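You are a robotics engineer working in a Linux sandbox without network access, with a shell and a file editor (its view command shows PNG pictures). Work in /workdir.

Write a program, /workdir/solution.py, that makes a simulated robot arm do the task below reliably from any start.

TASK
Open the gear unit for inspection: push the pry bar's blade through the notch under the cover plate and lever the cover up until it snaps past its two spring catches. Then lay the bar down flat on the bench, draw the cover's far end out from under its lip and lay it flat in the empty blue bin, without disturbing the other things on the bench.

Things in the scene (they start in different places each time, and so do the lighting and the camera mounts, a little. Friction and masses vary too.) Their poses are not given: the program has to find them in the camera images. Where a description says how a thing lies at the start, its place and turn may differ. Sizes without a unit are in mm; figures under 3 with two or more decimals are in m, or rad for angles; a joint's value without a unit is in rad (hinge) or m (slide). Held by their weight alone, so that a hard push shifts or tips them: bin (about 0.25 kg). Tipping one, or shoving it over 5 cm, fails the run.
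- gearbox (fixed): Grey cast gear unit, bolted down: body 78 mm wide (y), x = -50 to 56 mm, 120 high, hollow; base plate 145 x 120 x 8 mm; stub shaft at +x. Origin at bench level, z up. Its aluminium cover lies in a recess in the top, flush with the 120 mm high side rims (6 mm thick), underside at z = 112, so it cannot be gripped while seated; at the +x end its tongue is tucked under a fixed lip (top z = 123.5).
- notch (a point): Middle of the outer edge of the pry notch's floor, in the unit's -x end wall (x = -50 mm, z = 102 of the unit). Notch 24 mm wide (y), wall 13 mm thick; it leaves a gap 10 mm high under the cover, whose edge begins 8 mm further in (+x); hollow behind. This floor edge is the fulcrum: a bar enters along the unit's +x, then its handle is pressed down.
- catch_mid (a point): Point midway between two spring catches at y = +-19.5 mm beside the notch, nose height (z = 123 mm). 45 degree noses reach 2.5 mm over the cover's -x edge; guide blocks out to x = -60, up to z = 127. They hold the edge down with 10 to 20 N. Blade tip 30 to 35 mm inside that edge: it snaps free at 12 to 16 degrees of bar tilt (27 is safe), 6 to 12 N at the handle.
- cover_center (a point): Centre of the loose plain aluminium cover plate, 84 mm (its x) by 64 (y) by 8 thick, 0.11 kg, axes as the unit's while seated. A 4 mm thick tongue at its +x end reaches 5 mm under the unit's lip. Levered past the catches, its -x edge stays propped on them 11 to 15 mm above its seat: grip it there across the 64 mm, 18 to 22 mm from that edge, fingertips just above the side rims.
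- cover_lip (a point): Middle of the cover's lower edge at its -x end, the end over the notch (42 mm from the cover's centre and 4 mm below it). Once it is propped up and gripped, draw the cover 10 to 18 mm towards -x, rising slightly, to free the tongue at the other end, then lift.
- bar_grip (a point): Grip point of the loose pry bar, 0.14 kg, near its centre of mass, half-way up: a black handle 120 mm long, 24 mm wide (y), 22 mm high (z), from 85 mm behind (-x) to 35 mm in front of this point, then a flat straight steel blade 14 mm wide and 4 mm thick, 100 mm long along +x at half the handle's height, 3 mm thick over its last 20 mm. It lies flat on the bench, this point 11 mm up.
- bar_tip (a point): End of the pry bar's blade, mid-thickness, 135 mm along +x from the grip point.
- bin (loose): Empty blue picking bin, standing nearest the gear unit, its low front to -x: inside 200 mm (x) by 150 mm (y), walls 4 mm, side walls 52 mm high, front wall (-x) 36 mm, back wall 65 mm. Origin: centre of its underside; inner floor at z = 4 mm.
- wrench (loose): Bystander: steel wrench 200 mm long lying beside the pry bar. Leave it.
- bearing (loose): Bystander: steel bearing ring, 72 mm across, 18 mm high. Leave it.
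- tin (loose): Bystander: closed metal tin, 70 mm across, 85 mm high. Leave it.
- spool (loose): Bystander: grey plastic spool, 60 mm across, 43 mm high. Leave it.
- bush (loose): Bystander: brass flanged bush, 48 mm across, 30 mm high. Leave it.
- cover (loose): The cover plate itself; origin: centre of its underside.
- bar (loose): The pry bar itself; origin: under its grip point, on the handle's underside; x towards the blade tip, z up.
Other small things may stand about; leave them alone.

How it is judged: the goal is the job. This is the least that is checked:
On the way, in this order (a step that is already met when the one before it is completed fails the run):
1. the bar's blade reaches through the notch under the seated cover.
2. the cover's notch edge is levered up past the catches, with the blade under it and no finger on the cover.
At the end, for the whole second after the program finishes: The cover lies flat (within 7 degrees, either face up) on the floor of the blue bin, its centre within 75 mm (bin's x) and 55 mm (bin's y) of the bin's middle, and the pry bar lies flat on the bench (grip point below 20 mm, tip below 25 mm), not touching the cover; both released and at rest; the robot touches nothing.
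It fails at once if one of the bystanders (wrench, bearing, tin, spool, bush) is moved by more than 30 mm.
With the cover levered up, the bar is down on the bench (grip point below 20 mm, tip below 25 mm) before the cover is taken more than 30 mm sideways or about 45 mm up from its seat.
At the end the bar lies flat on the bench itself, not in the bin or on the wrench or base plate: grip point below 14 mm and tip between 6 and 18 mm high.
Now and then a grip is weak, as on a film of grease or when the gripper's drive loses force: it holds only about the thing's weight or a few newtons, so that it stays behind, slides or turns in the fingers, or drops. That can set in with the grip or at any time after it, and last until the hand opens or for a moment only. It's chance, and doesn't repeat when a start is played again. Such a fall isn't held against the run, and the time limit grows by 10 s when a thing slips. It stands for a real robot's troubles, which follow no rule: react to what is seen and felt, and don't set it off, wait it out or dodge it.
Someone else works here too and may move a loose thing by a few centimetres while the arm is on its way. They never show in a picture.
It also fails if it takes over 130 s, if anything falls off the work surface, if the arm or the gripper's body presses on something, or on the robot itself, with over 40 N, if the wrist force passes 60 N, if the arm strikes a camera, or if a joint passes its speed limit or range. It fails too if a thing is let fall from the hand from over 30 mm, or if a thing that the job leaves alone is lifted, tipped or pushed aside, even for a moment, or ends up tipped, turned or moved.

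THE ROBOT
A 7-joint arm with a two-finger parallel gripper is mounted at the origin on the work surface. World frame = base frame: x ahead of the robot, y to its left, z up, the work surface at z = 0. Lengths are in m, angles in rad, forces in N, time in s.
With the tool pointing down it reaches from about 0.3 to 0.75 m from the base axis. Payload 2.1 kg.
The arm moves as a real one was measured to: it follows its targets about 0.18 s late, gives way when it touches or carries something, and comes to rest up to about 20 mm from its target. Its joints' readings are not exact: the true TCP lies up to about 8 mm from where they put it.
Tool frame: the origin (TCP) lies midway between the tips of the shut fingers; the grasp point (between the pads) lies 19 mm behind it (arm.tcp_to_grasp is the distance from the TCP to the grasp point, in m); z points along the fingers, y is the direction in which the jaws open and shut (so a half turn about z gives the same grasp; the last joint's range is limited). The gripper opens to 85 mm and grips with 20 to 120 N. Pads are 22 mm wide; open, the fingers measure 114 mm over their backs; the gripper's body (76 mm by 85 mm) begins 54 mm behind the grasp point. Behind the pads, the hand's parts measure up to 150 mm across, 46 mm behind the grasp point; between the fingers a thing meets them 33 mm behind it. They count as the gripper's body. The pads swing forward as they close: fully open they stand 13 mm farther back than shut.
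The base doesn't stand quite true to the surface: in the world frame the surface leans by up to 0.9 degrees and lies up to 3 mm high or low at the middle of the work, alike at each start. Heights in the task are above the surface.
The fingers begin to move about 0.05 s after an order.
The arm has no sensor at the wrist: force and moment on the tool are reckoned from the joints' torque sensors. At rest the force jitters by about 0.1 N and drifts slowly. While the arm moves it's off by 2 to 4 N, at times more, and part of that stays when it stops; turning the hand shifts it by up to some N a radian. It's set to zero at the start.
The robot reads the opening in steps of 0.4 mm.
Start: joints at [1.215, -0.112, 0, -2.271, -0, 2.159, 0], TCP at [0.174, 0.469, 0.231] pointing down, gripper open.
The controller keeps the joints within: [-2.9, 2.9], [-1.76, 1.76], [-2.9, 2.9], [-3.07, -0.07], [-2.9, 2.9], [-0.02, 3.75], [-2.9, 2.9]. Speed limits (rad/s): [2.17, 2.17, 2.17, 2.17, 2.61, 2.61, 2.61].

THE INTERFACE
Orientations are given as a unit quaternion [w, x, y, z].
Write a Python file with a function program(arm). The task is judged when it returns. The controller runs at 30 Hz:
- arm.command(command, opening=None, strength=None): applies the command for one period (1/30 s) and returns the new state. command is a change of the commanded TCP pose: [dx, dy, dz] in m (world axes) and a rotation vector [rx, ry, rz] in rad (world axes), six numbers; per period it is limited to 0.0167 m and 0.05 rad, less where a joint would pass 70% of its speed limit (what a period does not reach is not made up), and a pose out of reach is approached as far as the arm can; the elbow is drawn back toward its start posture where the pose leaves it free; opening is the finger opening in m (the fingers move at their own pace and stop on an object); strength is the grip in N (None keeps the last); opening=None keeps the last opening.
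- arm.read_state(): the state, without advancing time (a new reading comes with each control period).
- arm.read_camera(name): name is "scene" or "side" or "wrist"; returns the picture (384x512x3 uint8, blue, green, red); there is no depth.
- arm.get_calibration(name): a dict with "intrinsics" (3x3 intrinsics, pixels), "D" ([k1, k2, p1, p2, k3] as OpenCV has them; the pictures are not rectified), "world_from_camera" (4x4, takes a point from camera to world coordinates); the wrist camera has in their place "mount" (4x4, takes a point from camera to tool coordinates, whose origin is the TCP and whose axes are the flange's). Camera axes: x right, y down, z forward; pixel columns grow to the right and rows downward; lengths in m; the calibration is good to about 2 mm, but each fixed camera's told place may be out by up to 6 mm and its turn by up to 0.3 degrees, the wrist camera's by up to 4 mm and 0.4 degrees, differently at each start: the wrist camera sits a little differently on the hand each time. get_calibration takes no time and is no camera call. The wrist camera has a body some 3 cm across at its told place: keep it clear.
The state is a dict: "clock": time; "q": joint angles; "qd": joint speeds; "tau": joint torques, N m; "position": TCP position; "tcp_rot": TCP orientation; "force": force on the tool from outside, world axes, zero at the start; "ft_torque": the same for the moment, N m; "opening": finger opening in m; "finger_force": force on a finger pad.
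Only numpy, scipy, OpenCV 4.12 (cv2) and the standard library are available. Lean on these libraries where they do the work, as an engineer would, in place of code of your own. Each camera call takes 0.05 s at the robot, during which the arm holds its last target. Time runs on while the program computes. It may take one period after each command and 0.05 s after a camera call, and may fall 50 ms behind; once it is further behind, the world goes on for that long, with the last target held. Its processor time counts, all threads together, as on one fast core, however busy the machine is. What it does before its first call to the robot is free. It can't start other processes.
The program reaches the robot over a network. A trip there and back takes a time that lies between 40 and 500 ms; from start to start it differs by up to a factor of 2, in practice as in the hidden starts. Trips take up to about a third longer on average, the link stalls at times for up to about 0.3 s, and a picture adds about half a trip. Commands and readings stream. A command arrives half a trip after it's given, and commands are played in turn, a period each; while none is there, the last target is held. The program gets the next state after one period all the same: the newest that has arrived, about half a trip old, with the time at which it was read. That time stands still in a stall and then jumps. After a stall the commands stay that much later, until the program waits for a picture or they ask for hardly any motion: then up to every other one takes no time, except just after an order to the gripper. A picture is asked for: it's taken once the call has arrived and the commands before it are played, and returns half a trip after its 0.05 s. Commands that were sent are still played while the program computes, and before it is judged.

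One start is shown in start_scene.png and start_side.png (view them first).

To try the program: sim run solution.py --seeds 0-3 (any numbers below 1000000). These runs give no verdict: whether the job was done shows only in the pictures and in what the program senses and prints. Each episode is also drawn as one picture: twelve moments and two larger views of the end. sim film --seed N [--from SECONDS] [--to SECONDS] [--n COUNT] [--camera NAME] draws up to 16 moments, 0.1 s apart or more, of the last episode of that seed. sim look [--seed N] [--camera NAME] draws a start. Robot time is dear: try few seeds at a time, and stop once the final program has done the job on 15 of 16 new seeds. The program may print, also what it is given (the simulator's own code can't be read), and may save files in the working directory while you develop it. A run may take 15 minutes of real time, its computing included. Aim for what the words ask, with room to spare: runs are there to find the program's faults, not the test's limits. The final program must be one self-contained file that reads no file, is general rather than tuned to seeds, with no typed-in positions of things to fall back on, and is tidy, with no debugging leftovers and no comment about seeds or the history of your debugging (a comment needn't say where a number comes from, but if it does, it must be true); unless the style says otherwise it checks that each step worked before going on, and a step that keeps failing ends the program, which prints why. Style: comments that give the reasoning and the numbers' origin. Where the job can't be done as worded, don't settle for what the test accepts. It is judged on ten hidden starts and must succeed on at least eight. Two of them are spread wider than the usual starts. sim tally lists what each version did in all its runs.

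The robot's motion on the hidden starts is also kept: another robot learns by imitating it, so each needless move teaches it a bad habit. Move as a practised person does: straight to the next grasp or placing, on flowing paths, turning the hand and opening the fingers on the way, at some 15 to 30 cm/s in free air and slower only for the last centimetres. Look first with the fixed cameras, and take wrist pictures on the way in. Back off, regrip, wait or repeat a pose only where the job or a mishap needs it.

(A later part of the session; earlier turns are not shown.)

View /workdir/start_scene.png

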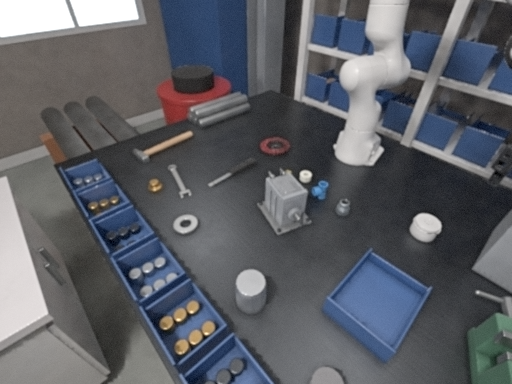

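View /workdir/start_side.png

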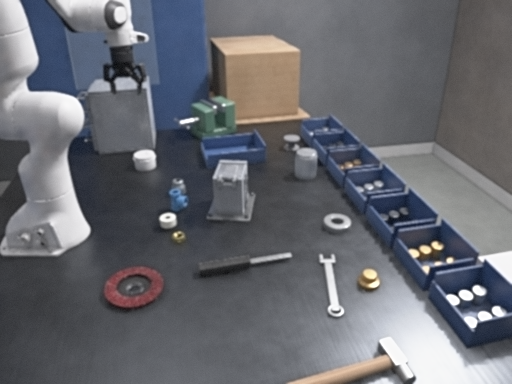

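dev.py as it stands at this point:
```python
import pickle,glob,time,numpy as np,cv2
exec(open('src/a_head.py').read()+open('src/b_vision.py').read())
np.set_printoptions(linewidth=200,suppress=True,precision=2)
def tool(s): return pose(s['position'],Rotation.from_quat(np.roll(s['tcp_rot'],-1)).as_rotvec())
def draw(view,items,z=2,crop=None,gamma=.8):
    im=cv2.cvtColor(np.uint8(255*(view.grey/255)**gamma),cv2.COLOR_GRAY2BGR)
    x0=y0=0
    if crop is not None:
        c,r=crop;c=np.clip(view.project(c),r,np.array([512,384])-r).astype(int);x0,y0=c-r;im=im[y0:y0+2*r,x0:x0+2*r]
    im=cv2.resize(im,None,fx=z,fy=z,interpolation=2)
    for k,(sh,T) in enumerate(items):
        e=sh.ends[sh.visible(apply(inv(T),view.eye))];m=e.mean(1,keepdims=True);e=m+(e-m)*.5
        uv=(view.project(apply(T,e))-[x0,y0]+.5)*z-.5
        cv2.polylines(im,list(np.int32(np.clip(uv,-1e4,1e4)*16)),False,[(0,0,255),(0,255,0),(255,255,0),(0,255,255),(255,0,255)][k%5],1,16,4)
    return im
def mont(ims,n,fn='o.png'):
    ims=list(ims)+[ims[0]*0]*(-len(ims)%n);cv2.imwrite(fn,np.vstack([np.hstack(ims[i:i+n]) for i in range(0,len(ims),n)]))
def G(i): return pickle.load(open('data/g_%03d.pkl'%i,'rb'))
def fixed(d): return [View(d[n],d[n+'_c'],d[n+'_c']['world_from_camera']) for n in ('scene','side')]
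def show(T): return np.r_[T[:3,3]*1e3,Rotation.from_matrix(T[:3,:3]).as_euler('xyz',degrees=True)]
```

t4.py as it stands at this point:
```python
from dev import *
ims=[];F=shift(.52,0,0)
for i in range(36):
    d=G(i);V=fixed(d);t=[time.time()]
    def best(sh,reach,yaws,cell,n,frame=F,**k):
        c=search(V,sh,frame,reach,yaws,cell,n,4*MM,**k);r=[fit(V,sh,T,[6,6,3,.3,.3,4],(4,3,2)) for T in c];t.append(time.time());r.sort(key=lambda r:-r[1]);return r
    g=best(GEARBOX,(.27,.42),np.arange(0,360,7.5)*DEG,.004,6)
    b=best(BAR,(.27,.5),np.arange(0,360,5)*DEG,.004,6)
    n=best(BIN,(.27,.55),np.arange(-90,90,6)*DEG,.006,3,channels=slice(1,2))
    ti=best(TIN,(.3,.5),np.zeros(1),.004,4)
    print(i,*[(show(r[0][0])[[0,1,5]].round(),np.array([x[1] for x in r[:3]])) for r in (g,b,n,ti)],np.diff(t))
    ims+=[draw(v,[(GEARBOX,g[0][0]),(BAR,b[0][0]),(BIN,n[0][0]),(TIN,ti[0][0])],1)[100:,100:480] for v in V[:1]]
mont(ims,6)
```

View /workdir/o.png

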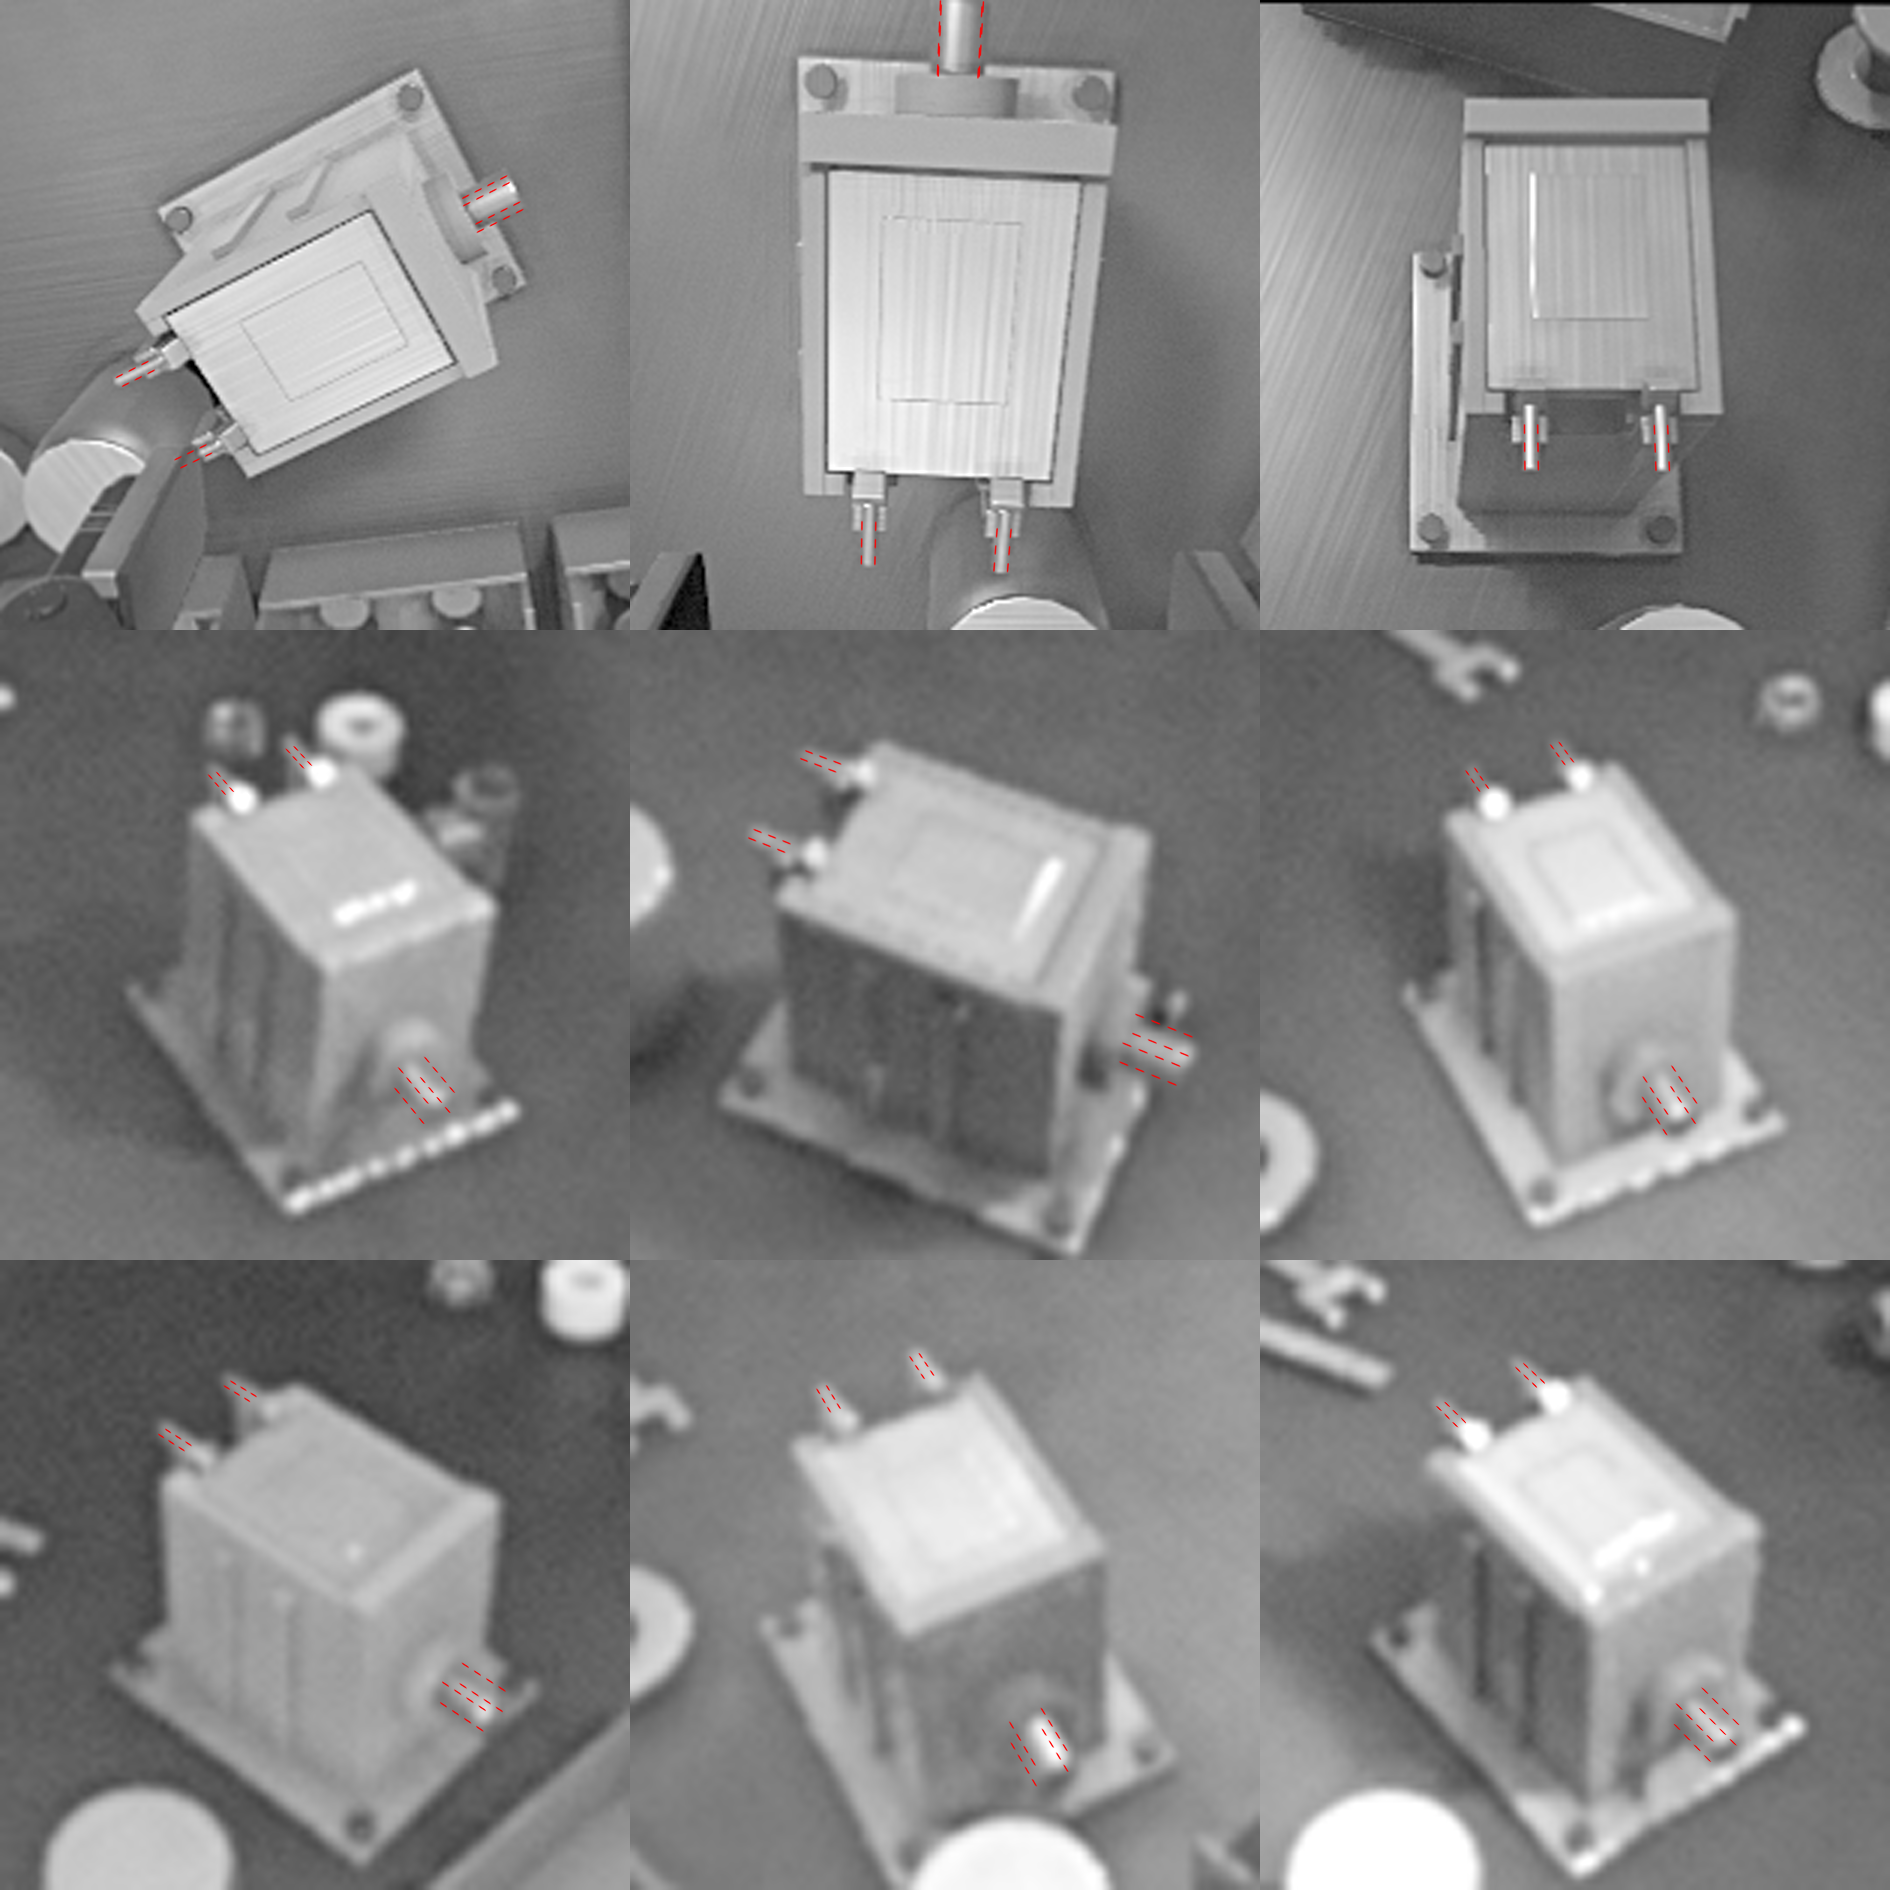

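```bash
cd /workdir; cat > src/c_find.py <<'E'

# ---------------------------------------------------------------- finding things

def fit_each(views, shape, T):
    """Mean of a fit per view of a thing that stands upright; the views' errors differ by some mm."""
    fits = [fit([view], shape, T, (5, 5, 0, 0, 0, 3), (3, 2, 1.5)) for view in views]
    scores = np.array([score for _, score in fits]) + 1e-6
    step = np.average([difference(F, T) for F, _ in fits], axis=0, weights=scores)
    return moved(T, step), scores.mean(), [F for F, _ in fits]


def brightness(view, T, xs, y, z):
    """Log brightness along a line of a thing's frame (mm)."""
    points = np.c_[xs, np.full(len(xs), y), np.full(len(xs), z)] * MM
    return view.sample(view.project(apply(T, points)))[:, 0]


def bar_likeness(view, T):
    """-1 to 1: a dark handle and a brighter blade, which the wrench and a reversed bar lack."""
    handle = brightness(view, T, np.linspace(-78, 28, 12), 0, 20)
    blade = brightness(view, T, np.linspace(45, 128, 12), 0, 12)
    return np.tanh((np.percentile(blade, 25) - np.percentile(handle, 75)) / 0.25)


def find_bar(views, frame, reach, yaws, cell):
    """The bar lying on the frame's plane, and a score that passes 0.5 for a real one."""
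    found = []
    for T in search(views, BAR, frame, reach, yaws, cell, 16 // (3 - len(views)), cell):
        T, score, each = fit_each(views, BAR, T)
        found.append((T, score + 0.2 * np.mean([bar_likeness(*pair) for pair in zip(views, each)])))
    return max(found, key=lambda f: f[1])


def find_gearbox(views):
    found = []
    for T in search(views, HOUSING, BENCH, BENCH_REACH, np.arange(0, 360, 7.5) * DEG, 4 * MM, 3, 4 * MM):
        for guess in (T, T @ shift(6 * MM) @ turn(np.pi)):  # the body's middle is at x = 3 mm
            guess, score, each = fit_each(views, HOUSING, guess)
            ends = np.concatenate([measure_edges(v, ENDS, F, 1.5)[3] for v, F in zip(views, each)] + [[0]])
            found.append((guess, score, ends.mean()))
    return max(found, key=lambda f: f[1] + 0.5 * f[2])[:2]


def find_bin(views, frame, reach, cell):
    """By its colour edges alone. Of all the bins only the empty one has this size."""
    yaws = np.arange(0, 360, 6) * DEG
    guesses = search(views, BIN, frame, reach, yaws, cell, 4, cell, channels=slice(1, 2))
    return max((fit_each(views, BIN, T)[:2] for T in guesses), key=lambda f: f[1])


def find_tins(views):
    """Places where the tin, the one tall bystander, may stand: its lid's rim shows there."""
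    found = [fit_each(views, TIN, T) for T in search(views, TIN, BENCH, BENCH_REACH, np.zeros(1), 4 * MM, 6, 4 * MM)]
    tins = []
    for T, score, each in found:
        # Rim inside brighter than outside, all round: the lid is bare metal.
        ring = np.array(_RIM[:-1]) * MM
        step = [v.sample(v.project(apply(F, ring * [0.7, 0.7, 1])))[:, 0]
                - v.sample(v.project(apply(F, ring * [1.4, 1.4, 1])))[:, 0] for v, F in zip(views, each)]
        tins.append((T[:2, 3], score + 0.2 * np.tanh(np.array(step) / 0.2).mean()))
    return sorted(tins, key=lambda t: -t[1])


def correct_mount(picture, calibration):
    """The told wrist camera mount is out by up to 4 mm; the open fingers in its picture show how."""
    view = View(picture, calibration, calibration["mount"])
    starts = np.stack(np.meshgrid(*[(-2.2 * MM, 0, 2.2 * MM)] * 3), -1).reshape(-1, 3)
    T, _ = max((fit([view], FINGERS, shift(*s), (3, 3, 3, 0, 0, 0), (3, 2, 2)) for s in starts), key=lambda f: f[1])
    return inv(T) @ calibration["mount"]

E
cat >> src/b_vision.py <<'E'

# All of the bench that the hand can reach.
BENCH, BENCH_REACH = shift(0.52), (0.30, 0.56)
E
cat > t4.py <<'E'
from dev import *
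exec(open('src/c_find.py').read())
ims=[];X=[]
for i in range(36):
    d=G(i);t=[time.time()];V=fixed(d)
    g=find_gearbox(V);t.append(time.time());b=find_bar(V,BENCH,BENCH_REACH,np.arange(0,360,5)*DEG,.004);t.append(time.time());n=find_bin(V,BENCH,BENCH_REACH,.007);t.append(time.time());ti=find_tins(V);t.append(time.time())
    M=correct_mount(d['wrist'],d['wrist_c']);t.append(time.time());X.append(show(d['wrist_c']['mount']@inv(M))[:3])
    print(i,*[(show(r[0])[[0,1,5]].round(),round(float(r[1]),2)) for r in (g,b,n)],ti[0][0],np.array([x[1] for x in ti[:3]]),X[-1],np.diff(t) if i==0 else '')
    ims+=[draw(v,[(GEARBOX,g[0]),(BAR,b[0]),(BIN,n[0]),(TIN,shift(*ti[0][0]))],1)[110:350,130:430] for v in V[1:]]
mont(ims,6);print(np.mean(X,0),np.std(X,0))
E
python3 t4.py | sed 's/array//g'
```

View /workdir/o.png

```text
Traceback (most recent call last):
  File "/workdir/t4.py", line 6, in <module>
    g=find_gearbox(V);t.append(time.time());b=find_bar(V,BENCH,BENCH_REACH,np.arange(0,360,5)*DEG,.004);t.append(time.time());n=find_bin(V,BENCH,BENCH_REACH,.007);t.append(time.time());ti=find_tins(V);t.append(time.time())
                                                                                                                                                                                            ~~~~~~~~~^^^
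  File "<string>", line 57, in find_tins
NameError: name '_RIM' is not defined
```

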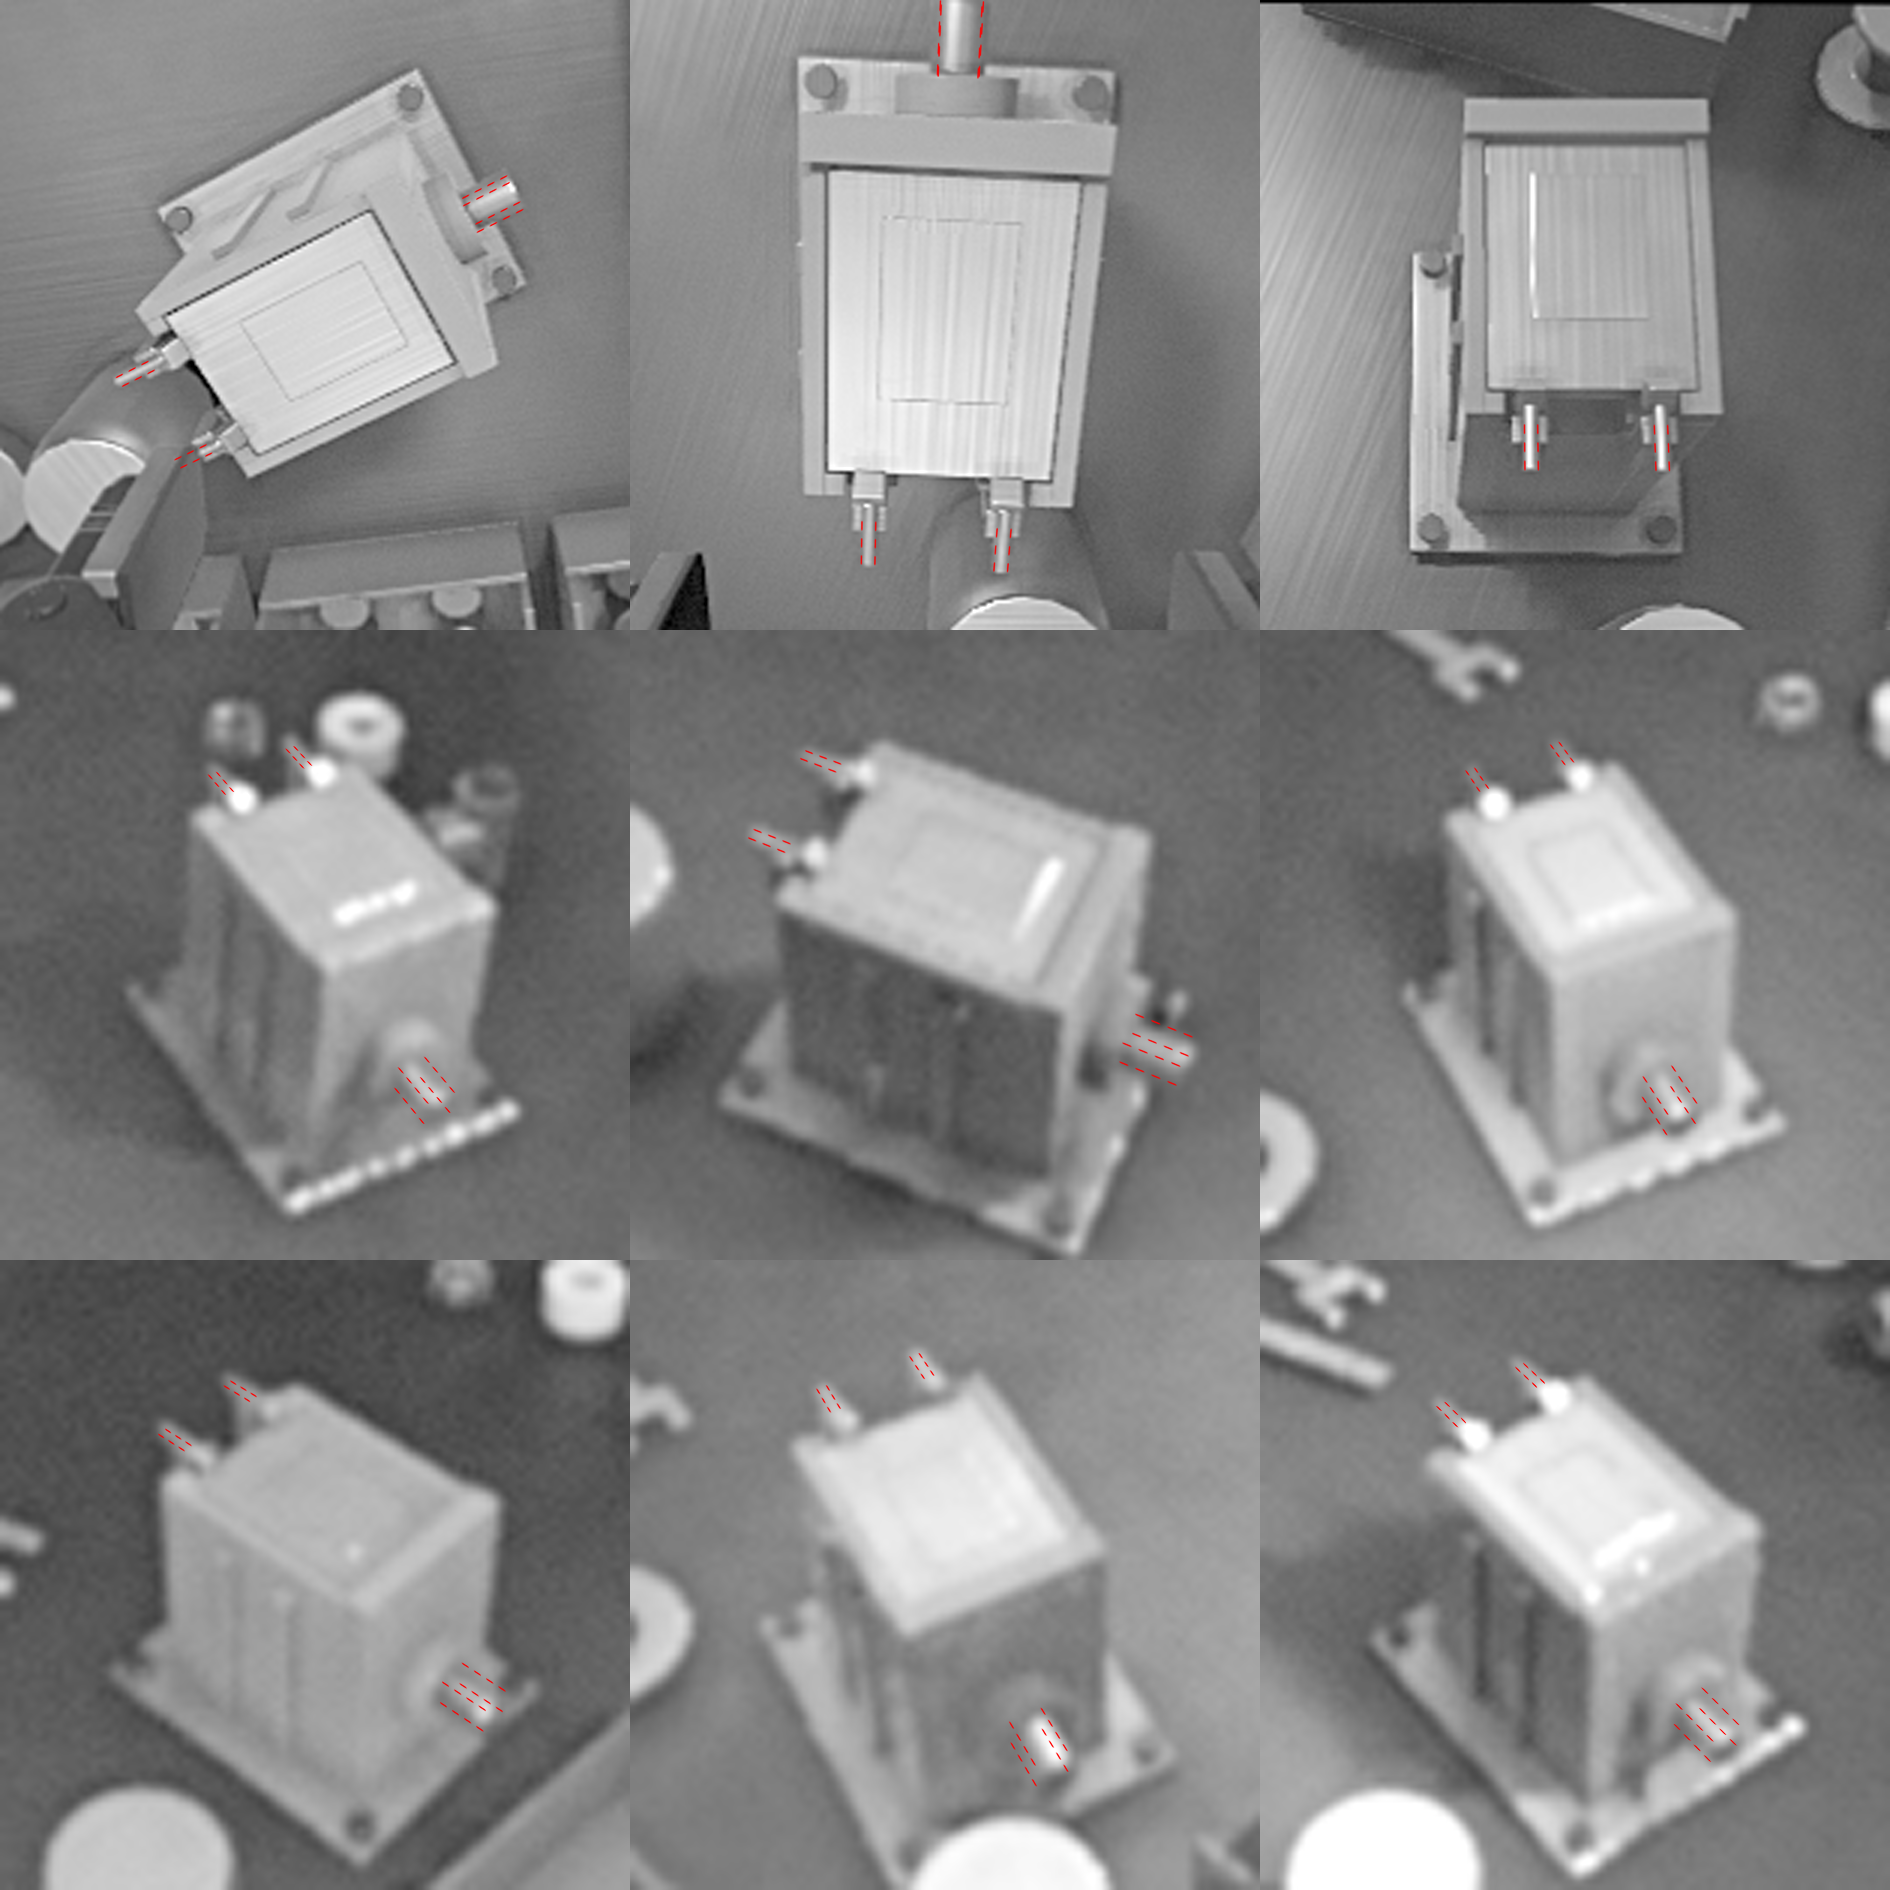

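```bash
cd /workdir; sed -i 's/_RIM/TIN_RIM/g' src/*.py; python3 t4.py | sed 's/array//g'
```

View /workdir/o.png

```text
0 (([452.,  82.,  70.]), 0.58) (([ 492., -299.,  -54.]), 0.71) (([470., 445.,  -6.]), 0.58) [0.73 0.24] [0.75 0.54 0.48] [ 1.83 -1.56 -1.65] [0.13 0.18 0.06 0.02 0.04]
1 (([642., 156., 110.]), 0.57) (([ 810., -300.,   89.]), 0.33) (([566., 406.,   0.]), 0.47) [0.72 0.04] [0.7  0.53 0.48] [ 1.26  2.58 -0.4 ] 
2 (([552.,  25.,  74.]), 0.58) (([ 631., -213.,   66.]), 0.76) (([378., 295.,  -5.]), 0.55) [0.75 0.18] [0.67 0.55 0.54] [ 2.75 -0.42  0.64] 
3 (([557.,  57.,  95.]), 0.58) (([ 545., -284., -161.]), 0.72) (([598., 259.,   0.]), 0.49) [0.71 0.12] [0.82 0.6  0.53] [-0.75 -0.19 -0.73] 
4 (([663.,  32.,  73.]), 0.54) (([ 385., -333.,  -24.]), 0.68) (([575., 259.,  -1.]), 0.51) [0.75 0.16] [0.72 0.53 0.49] [-0.89 -0.21  2.77] 
5 (([581.,  92.,  81.]), 0.58) (([ 555., -227.,  107.]), 0.8) (([532., 393.,  -5.]), 0.55) [0.73 0.14] [0.66 0.54 0.52] [-2.91 -0.95  2.4 ] 
6 (([668.,  32.,  84.]), 0.51) (([ 513., -248.,   79.]), 0.73) (([384., 405.,   5.]), 0.57) [0.64 0.19] [0.57 0.48 0.46] [-0.44 -1.28 -2.73] 
7 (([568., 165.,  78.]), 0.58) (([ 457., -197.,  -49.]), 0.77) (([477., 392.,  -5.]), 0.52) [0.74 0.19] [0.69 0.57 0.54] [-0.27  0.94 -0.45] 
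8 (([521., 165., 104.]), 0.55) (([ 365., -314.,    4.]), 0.69) (([337., 388.,  -1.]), 0.51) [0.72 0.12] [0.75 0.51 0.5 ] [ 0.69  1.53 -0.86] 
9 (([526.,  35., 102.]), 0.57) (([ 526., -259.,  130.]), 0.73) (([459., 439.,  -6.]), 0.59) [0.74 0.21] [0.68 0.5  0.49] [-0.15 -1.74 -0.83] 
10 (([669., 196.,  75.]), 0.54) (([ 401., -204.,  -35.]), 0.67) (([403., 449.,  -1.]), 0.5) [0.73 0.  ] [0.7  0.47 0.45] [2.04 2.53 1.42] 
11 (([465.,  86.,  69.]), 0.61) (([ 533., -260.,   49.]), 0.7) (([415., 288.,   0.]), 0.41) [ 0.69 -0.21] [0.59 0.58 0.49] [ 3.14 -1.06  1.84] 
12 (([631.,  66.,  76.]), 0.64) (([ 692., -148., -180.]), 0.68) (([551., 426.,  -0.]), 0.6) [0.75 0.2 ] [0.65 0.5  0.43] [-1.7   0.28 -0.11] 
13 (([527., 164.,  81.]), 0.59) (([ 532., -272.,  175.]), 0.64) (([584., 390.,   5.]), 0.54) [0.75 0.07] [0.76 0.54 0.5 ] [-0.28 -1.99 -1.74] 
14 (([663., 101., 106.]), 0.56) (([ 652., -304., -109.]), 0.36) (([514., 412.,  -6.]), 0.51) [ 0.74 -0.02] [0.74 0.51 0.46] [ 1.5  -1.08  0.26] 
15 (([550., 268.,  70.]), 0.58) (([ 440., -369., -174.]), 0.53) (([371., 423.,   6.]), 0.57) [0.74 0.14] [0.66 0.49 0.49] [-1.06  3.53 -1.11] 
16 (([457., 249.,  84.]), 0.57) (([ 478., -208.,   68.]), 0.73) (([434., 448.,   1.]), 0.47) [0.73 0.19] [0.71 0.47 0.46] [1.67 0.74 0.1 ] 
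17 (([470.,  39.,  84.]), 0.56) (([ 509., -237., -157.]), 0.75) (([473., 364.,   1.]), 0.56) [0.76 0.16] [0.74 0.58 0.49] [-2.71  0.78 -2.03] 
18 (([645., 204.,  73.]), 0.52) (([ 404., -288.,  -95.]), 0.74) (([366., 275.,   5.]), 0.47) [0.75 0.1 ] [0.56 0.53 0.47] [ 1.92 -0.44 -2.37] 
19 (([543.,  85.,  72.]), 0.59) (([ 501., -308.,   95.]), 0.7) (([486., 278.,  -1.]), 0.47) [0.72 0.17] [0.69 0.52 0.47] [0.68 2.34 0.05] 
20 (([544.,  20.,  91.]), 0.62) (([ 534., -338.,  141.]), 0.66) (([549., 268.,  -2.]), 0.45) [0.76 0.15] [0.73 0.47 0.45] [-0.59 -0.32 -1.12] 
21 (([652.,  76.,  73.]), 0.57) (([ 624., -302.,   64.]), 0.73) (([413., 404.,   0.]), 0.52) [0.74 0.22] [0.68 0.52 0.44] [-1.62 -0.01 -0.64] 
22 (([468., 156.,  98.]), 0.52) (([ 567., -276.,  104.]), 0.7) (([446., 394.,  -6.]), 0.49) [0.75 0.19] [0.68 0.56 0.55] [ 1.28 -0.66  1.51] 
23 (([557., 107.,  74.]), 0.57) (([ 615., -187.,  175.]), 0.69) (([569., 337.,  -2.]), 0.55) [0.72 0.19] [0.69 0.51 0.5 ] [ 0.33 -0.27 -2.87] 
24 (([474., 166.,  90.]), 0.61) (([ 656., -217.,  171.]), 0.57) (([450., 461.,  -1.]), 0.53) [0.76 0.19] [0.78 0.56 0.54] [-3.19  2.85  1.77] 
25 (([496.,  53.,  84.]), 0.61) (([ 453., -321.,  -68.]), 0.73) (([540., 358.,   6.]), 0.52) [0.74 0.19] [0.58 0.46 0.45] [ 1.51  2.27 -0.88] 
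26 (([597.,  47., 100.]), 0.56) (([ 447., -328.,  175.]), 0.63) (([532., 357.,  -2.]), 0.52) [0.72 0.22] [0.67 0.48 0.45] [ 2.88  0.85 -0.37] 
27 (([474., 124.,  83.]), 0.6) (([ 618., -180., -164.]), 0.73) (([434., 422.,  -5.]), 0.56) [ 0.7  -0.03] [0.69 0.67 0.52] [-0.47 -2.31  1.34] 
28 (([674.,  53.,  70.]), 0.56) (([ 793., -280.,   80.]), 0.4) (([434., 305.,   6.]), 0.53) [0.76 0.19] [0.64 0.53 0.48] [-1.94  1.86  1.8 ] 
29 (([588.,  53.,  81.]), 0.52) (([ 584., -260.,  136.]), 0.55) (([317., 362.,   1.]), 0.55) [0.77 0.17] [0.69 0.49 0.48] [ 1.69 -0.52 -0.93] 
30 (([468., 231.,  95.]), 0.59) (([ 567., -322., -108.]), 0.69) (([473., 453.,   1.]), 0.52) [0.74 0.18] [0.65 0.52 0.49] [ 2.15 -0.23  1.97] 
31 (([657.,  26.,  90.]), 0.54) (([ 573., -376., -114.]), 0.76) (([475., 390.,   7.]), 0.54) [0.77 0.16] [0.63 0.53 0.52] [-2.41 -2.5   0.02] 
32 (([618., 139.,  83.]), 0.56) (([ 575., -321.,  136.]), 0.68) (([461., 378.,   0.]), 0.46) [0.76 0.16] [0.64 0.61 0.56] [-0.86  0.65 -1.66] 
33 (([440.,  81.,  81.]), 0.58) (([ 568., -292.,  154.]), 0.67) (([483., 414.,  -6.]), 0.57) [0.72 0.08] [0.7  0.53 0.5 ] [-3.71  0.04  1.52] 
34 (([604., 119.,  97.]), 0.56) (([ 396., -273.,  -18.]), 0.71) (([366., 449.,   5.]), 0.4) [0.74 0.07] [0.69 0.57 0.47] [ 1.99  1.74 -0.01] 
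35 (([539., 203., 110.]), 0.57) (([ 499., -399.,  120.]), 0.67) (([431., 448.,  -5.]), 0.54) [0.73 0.24] [0.7  0.51 0.49] [ 2.36 -1.01  2.12] 
[ 0.16  0.19 -0.05] [1.85 1.52 1.5 ]
```

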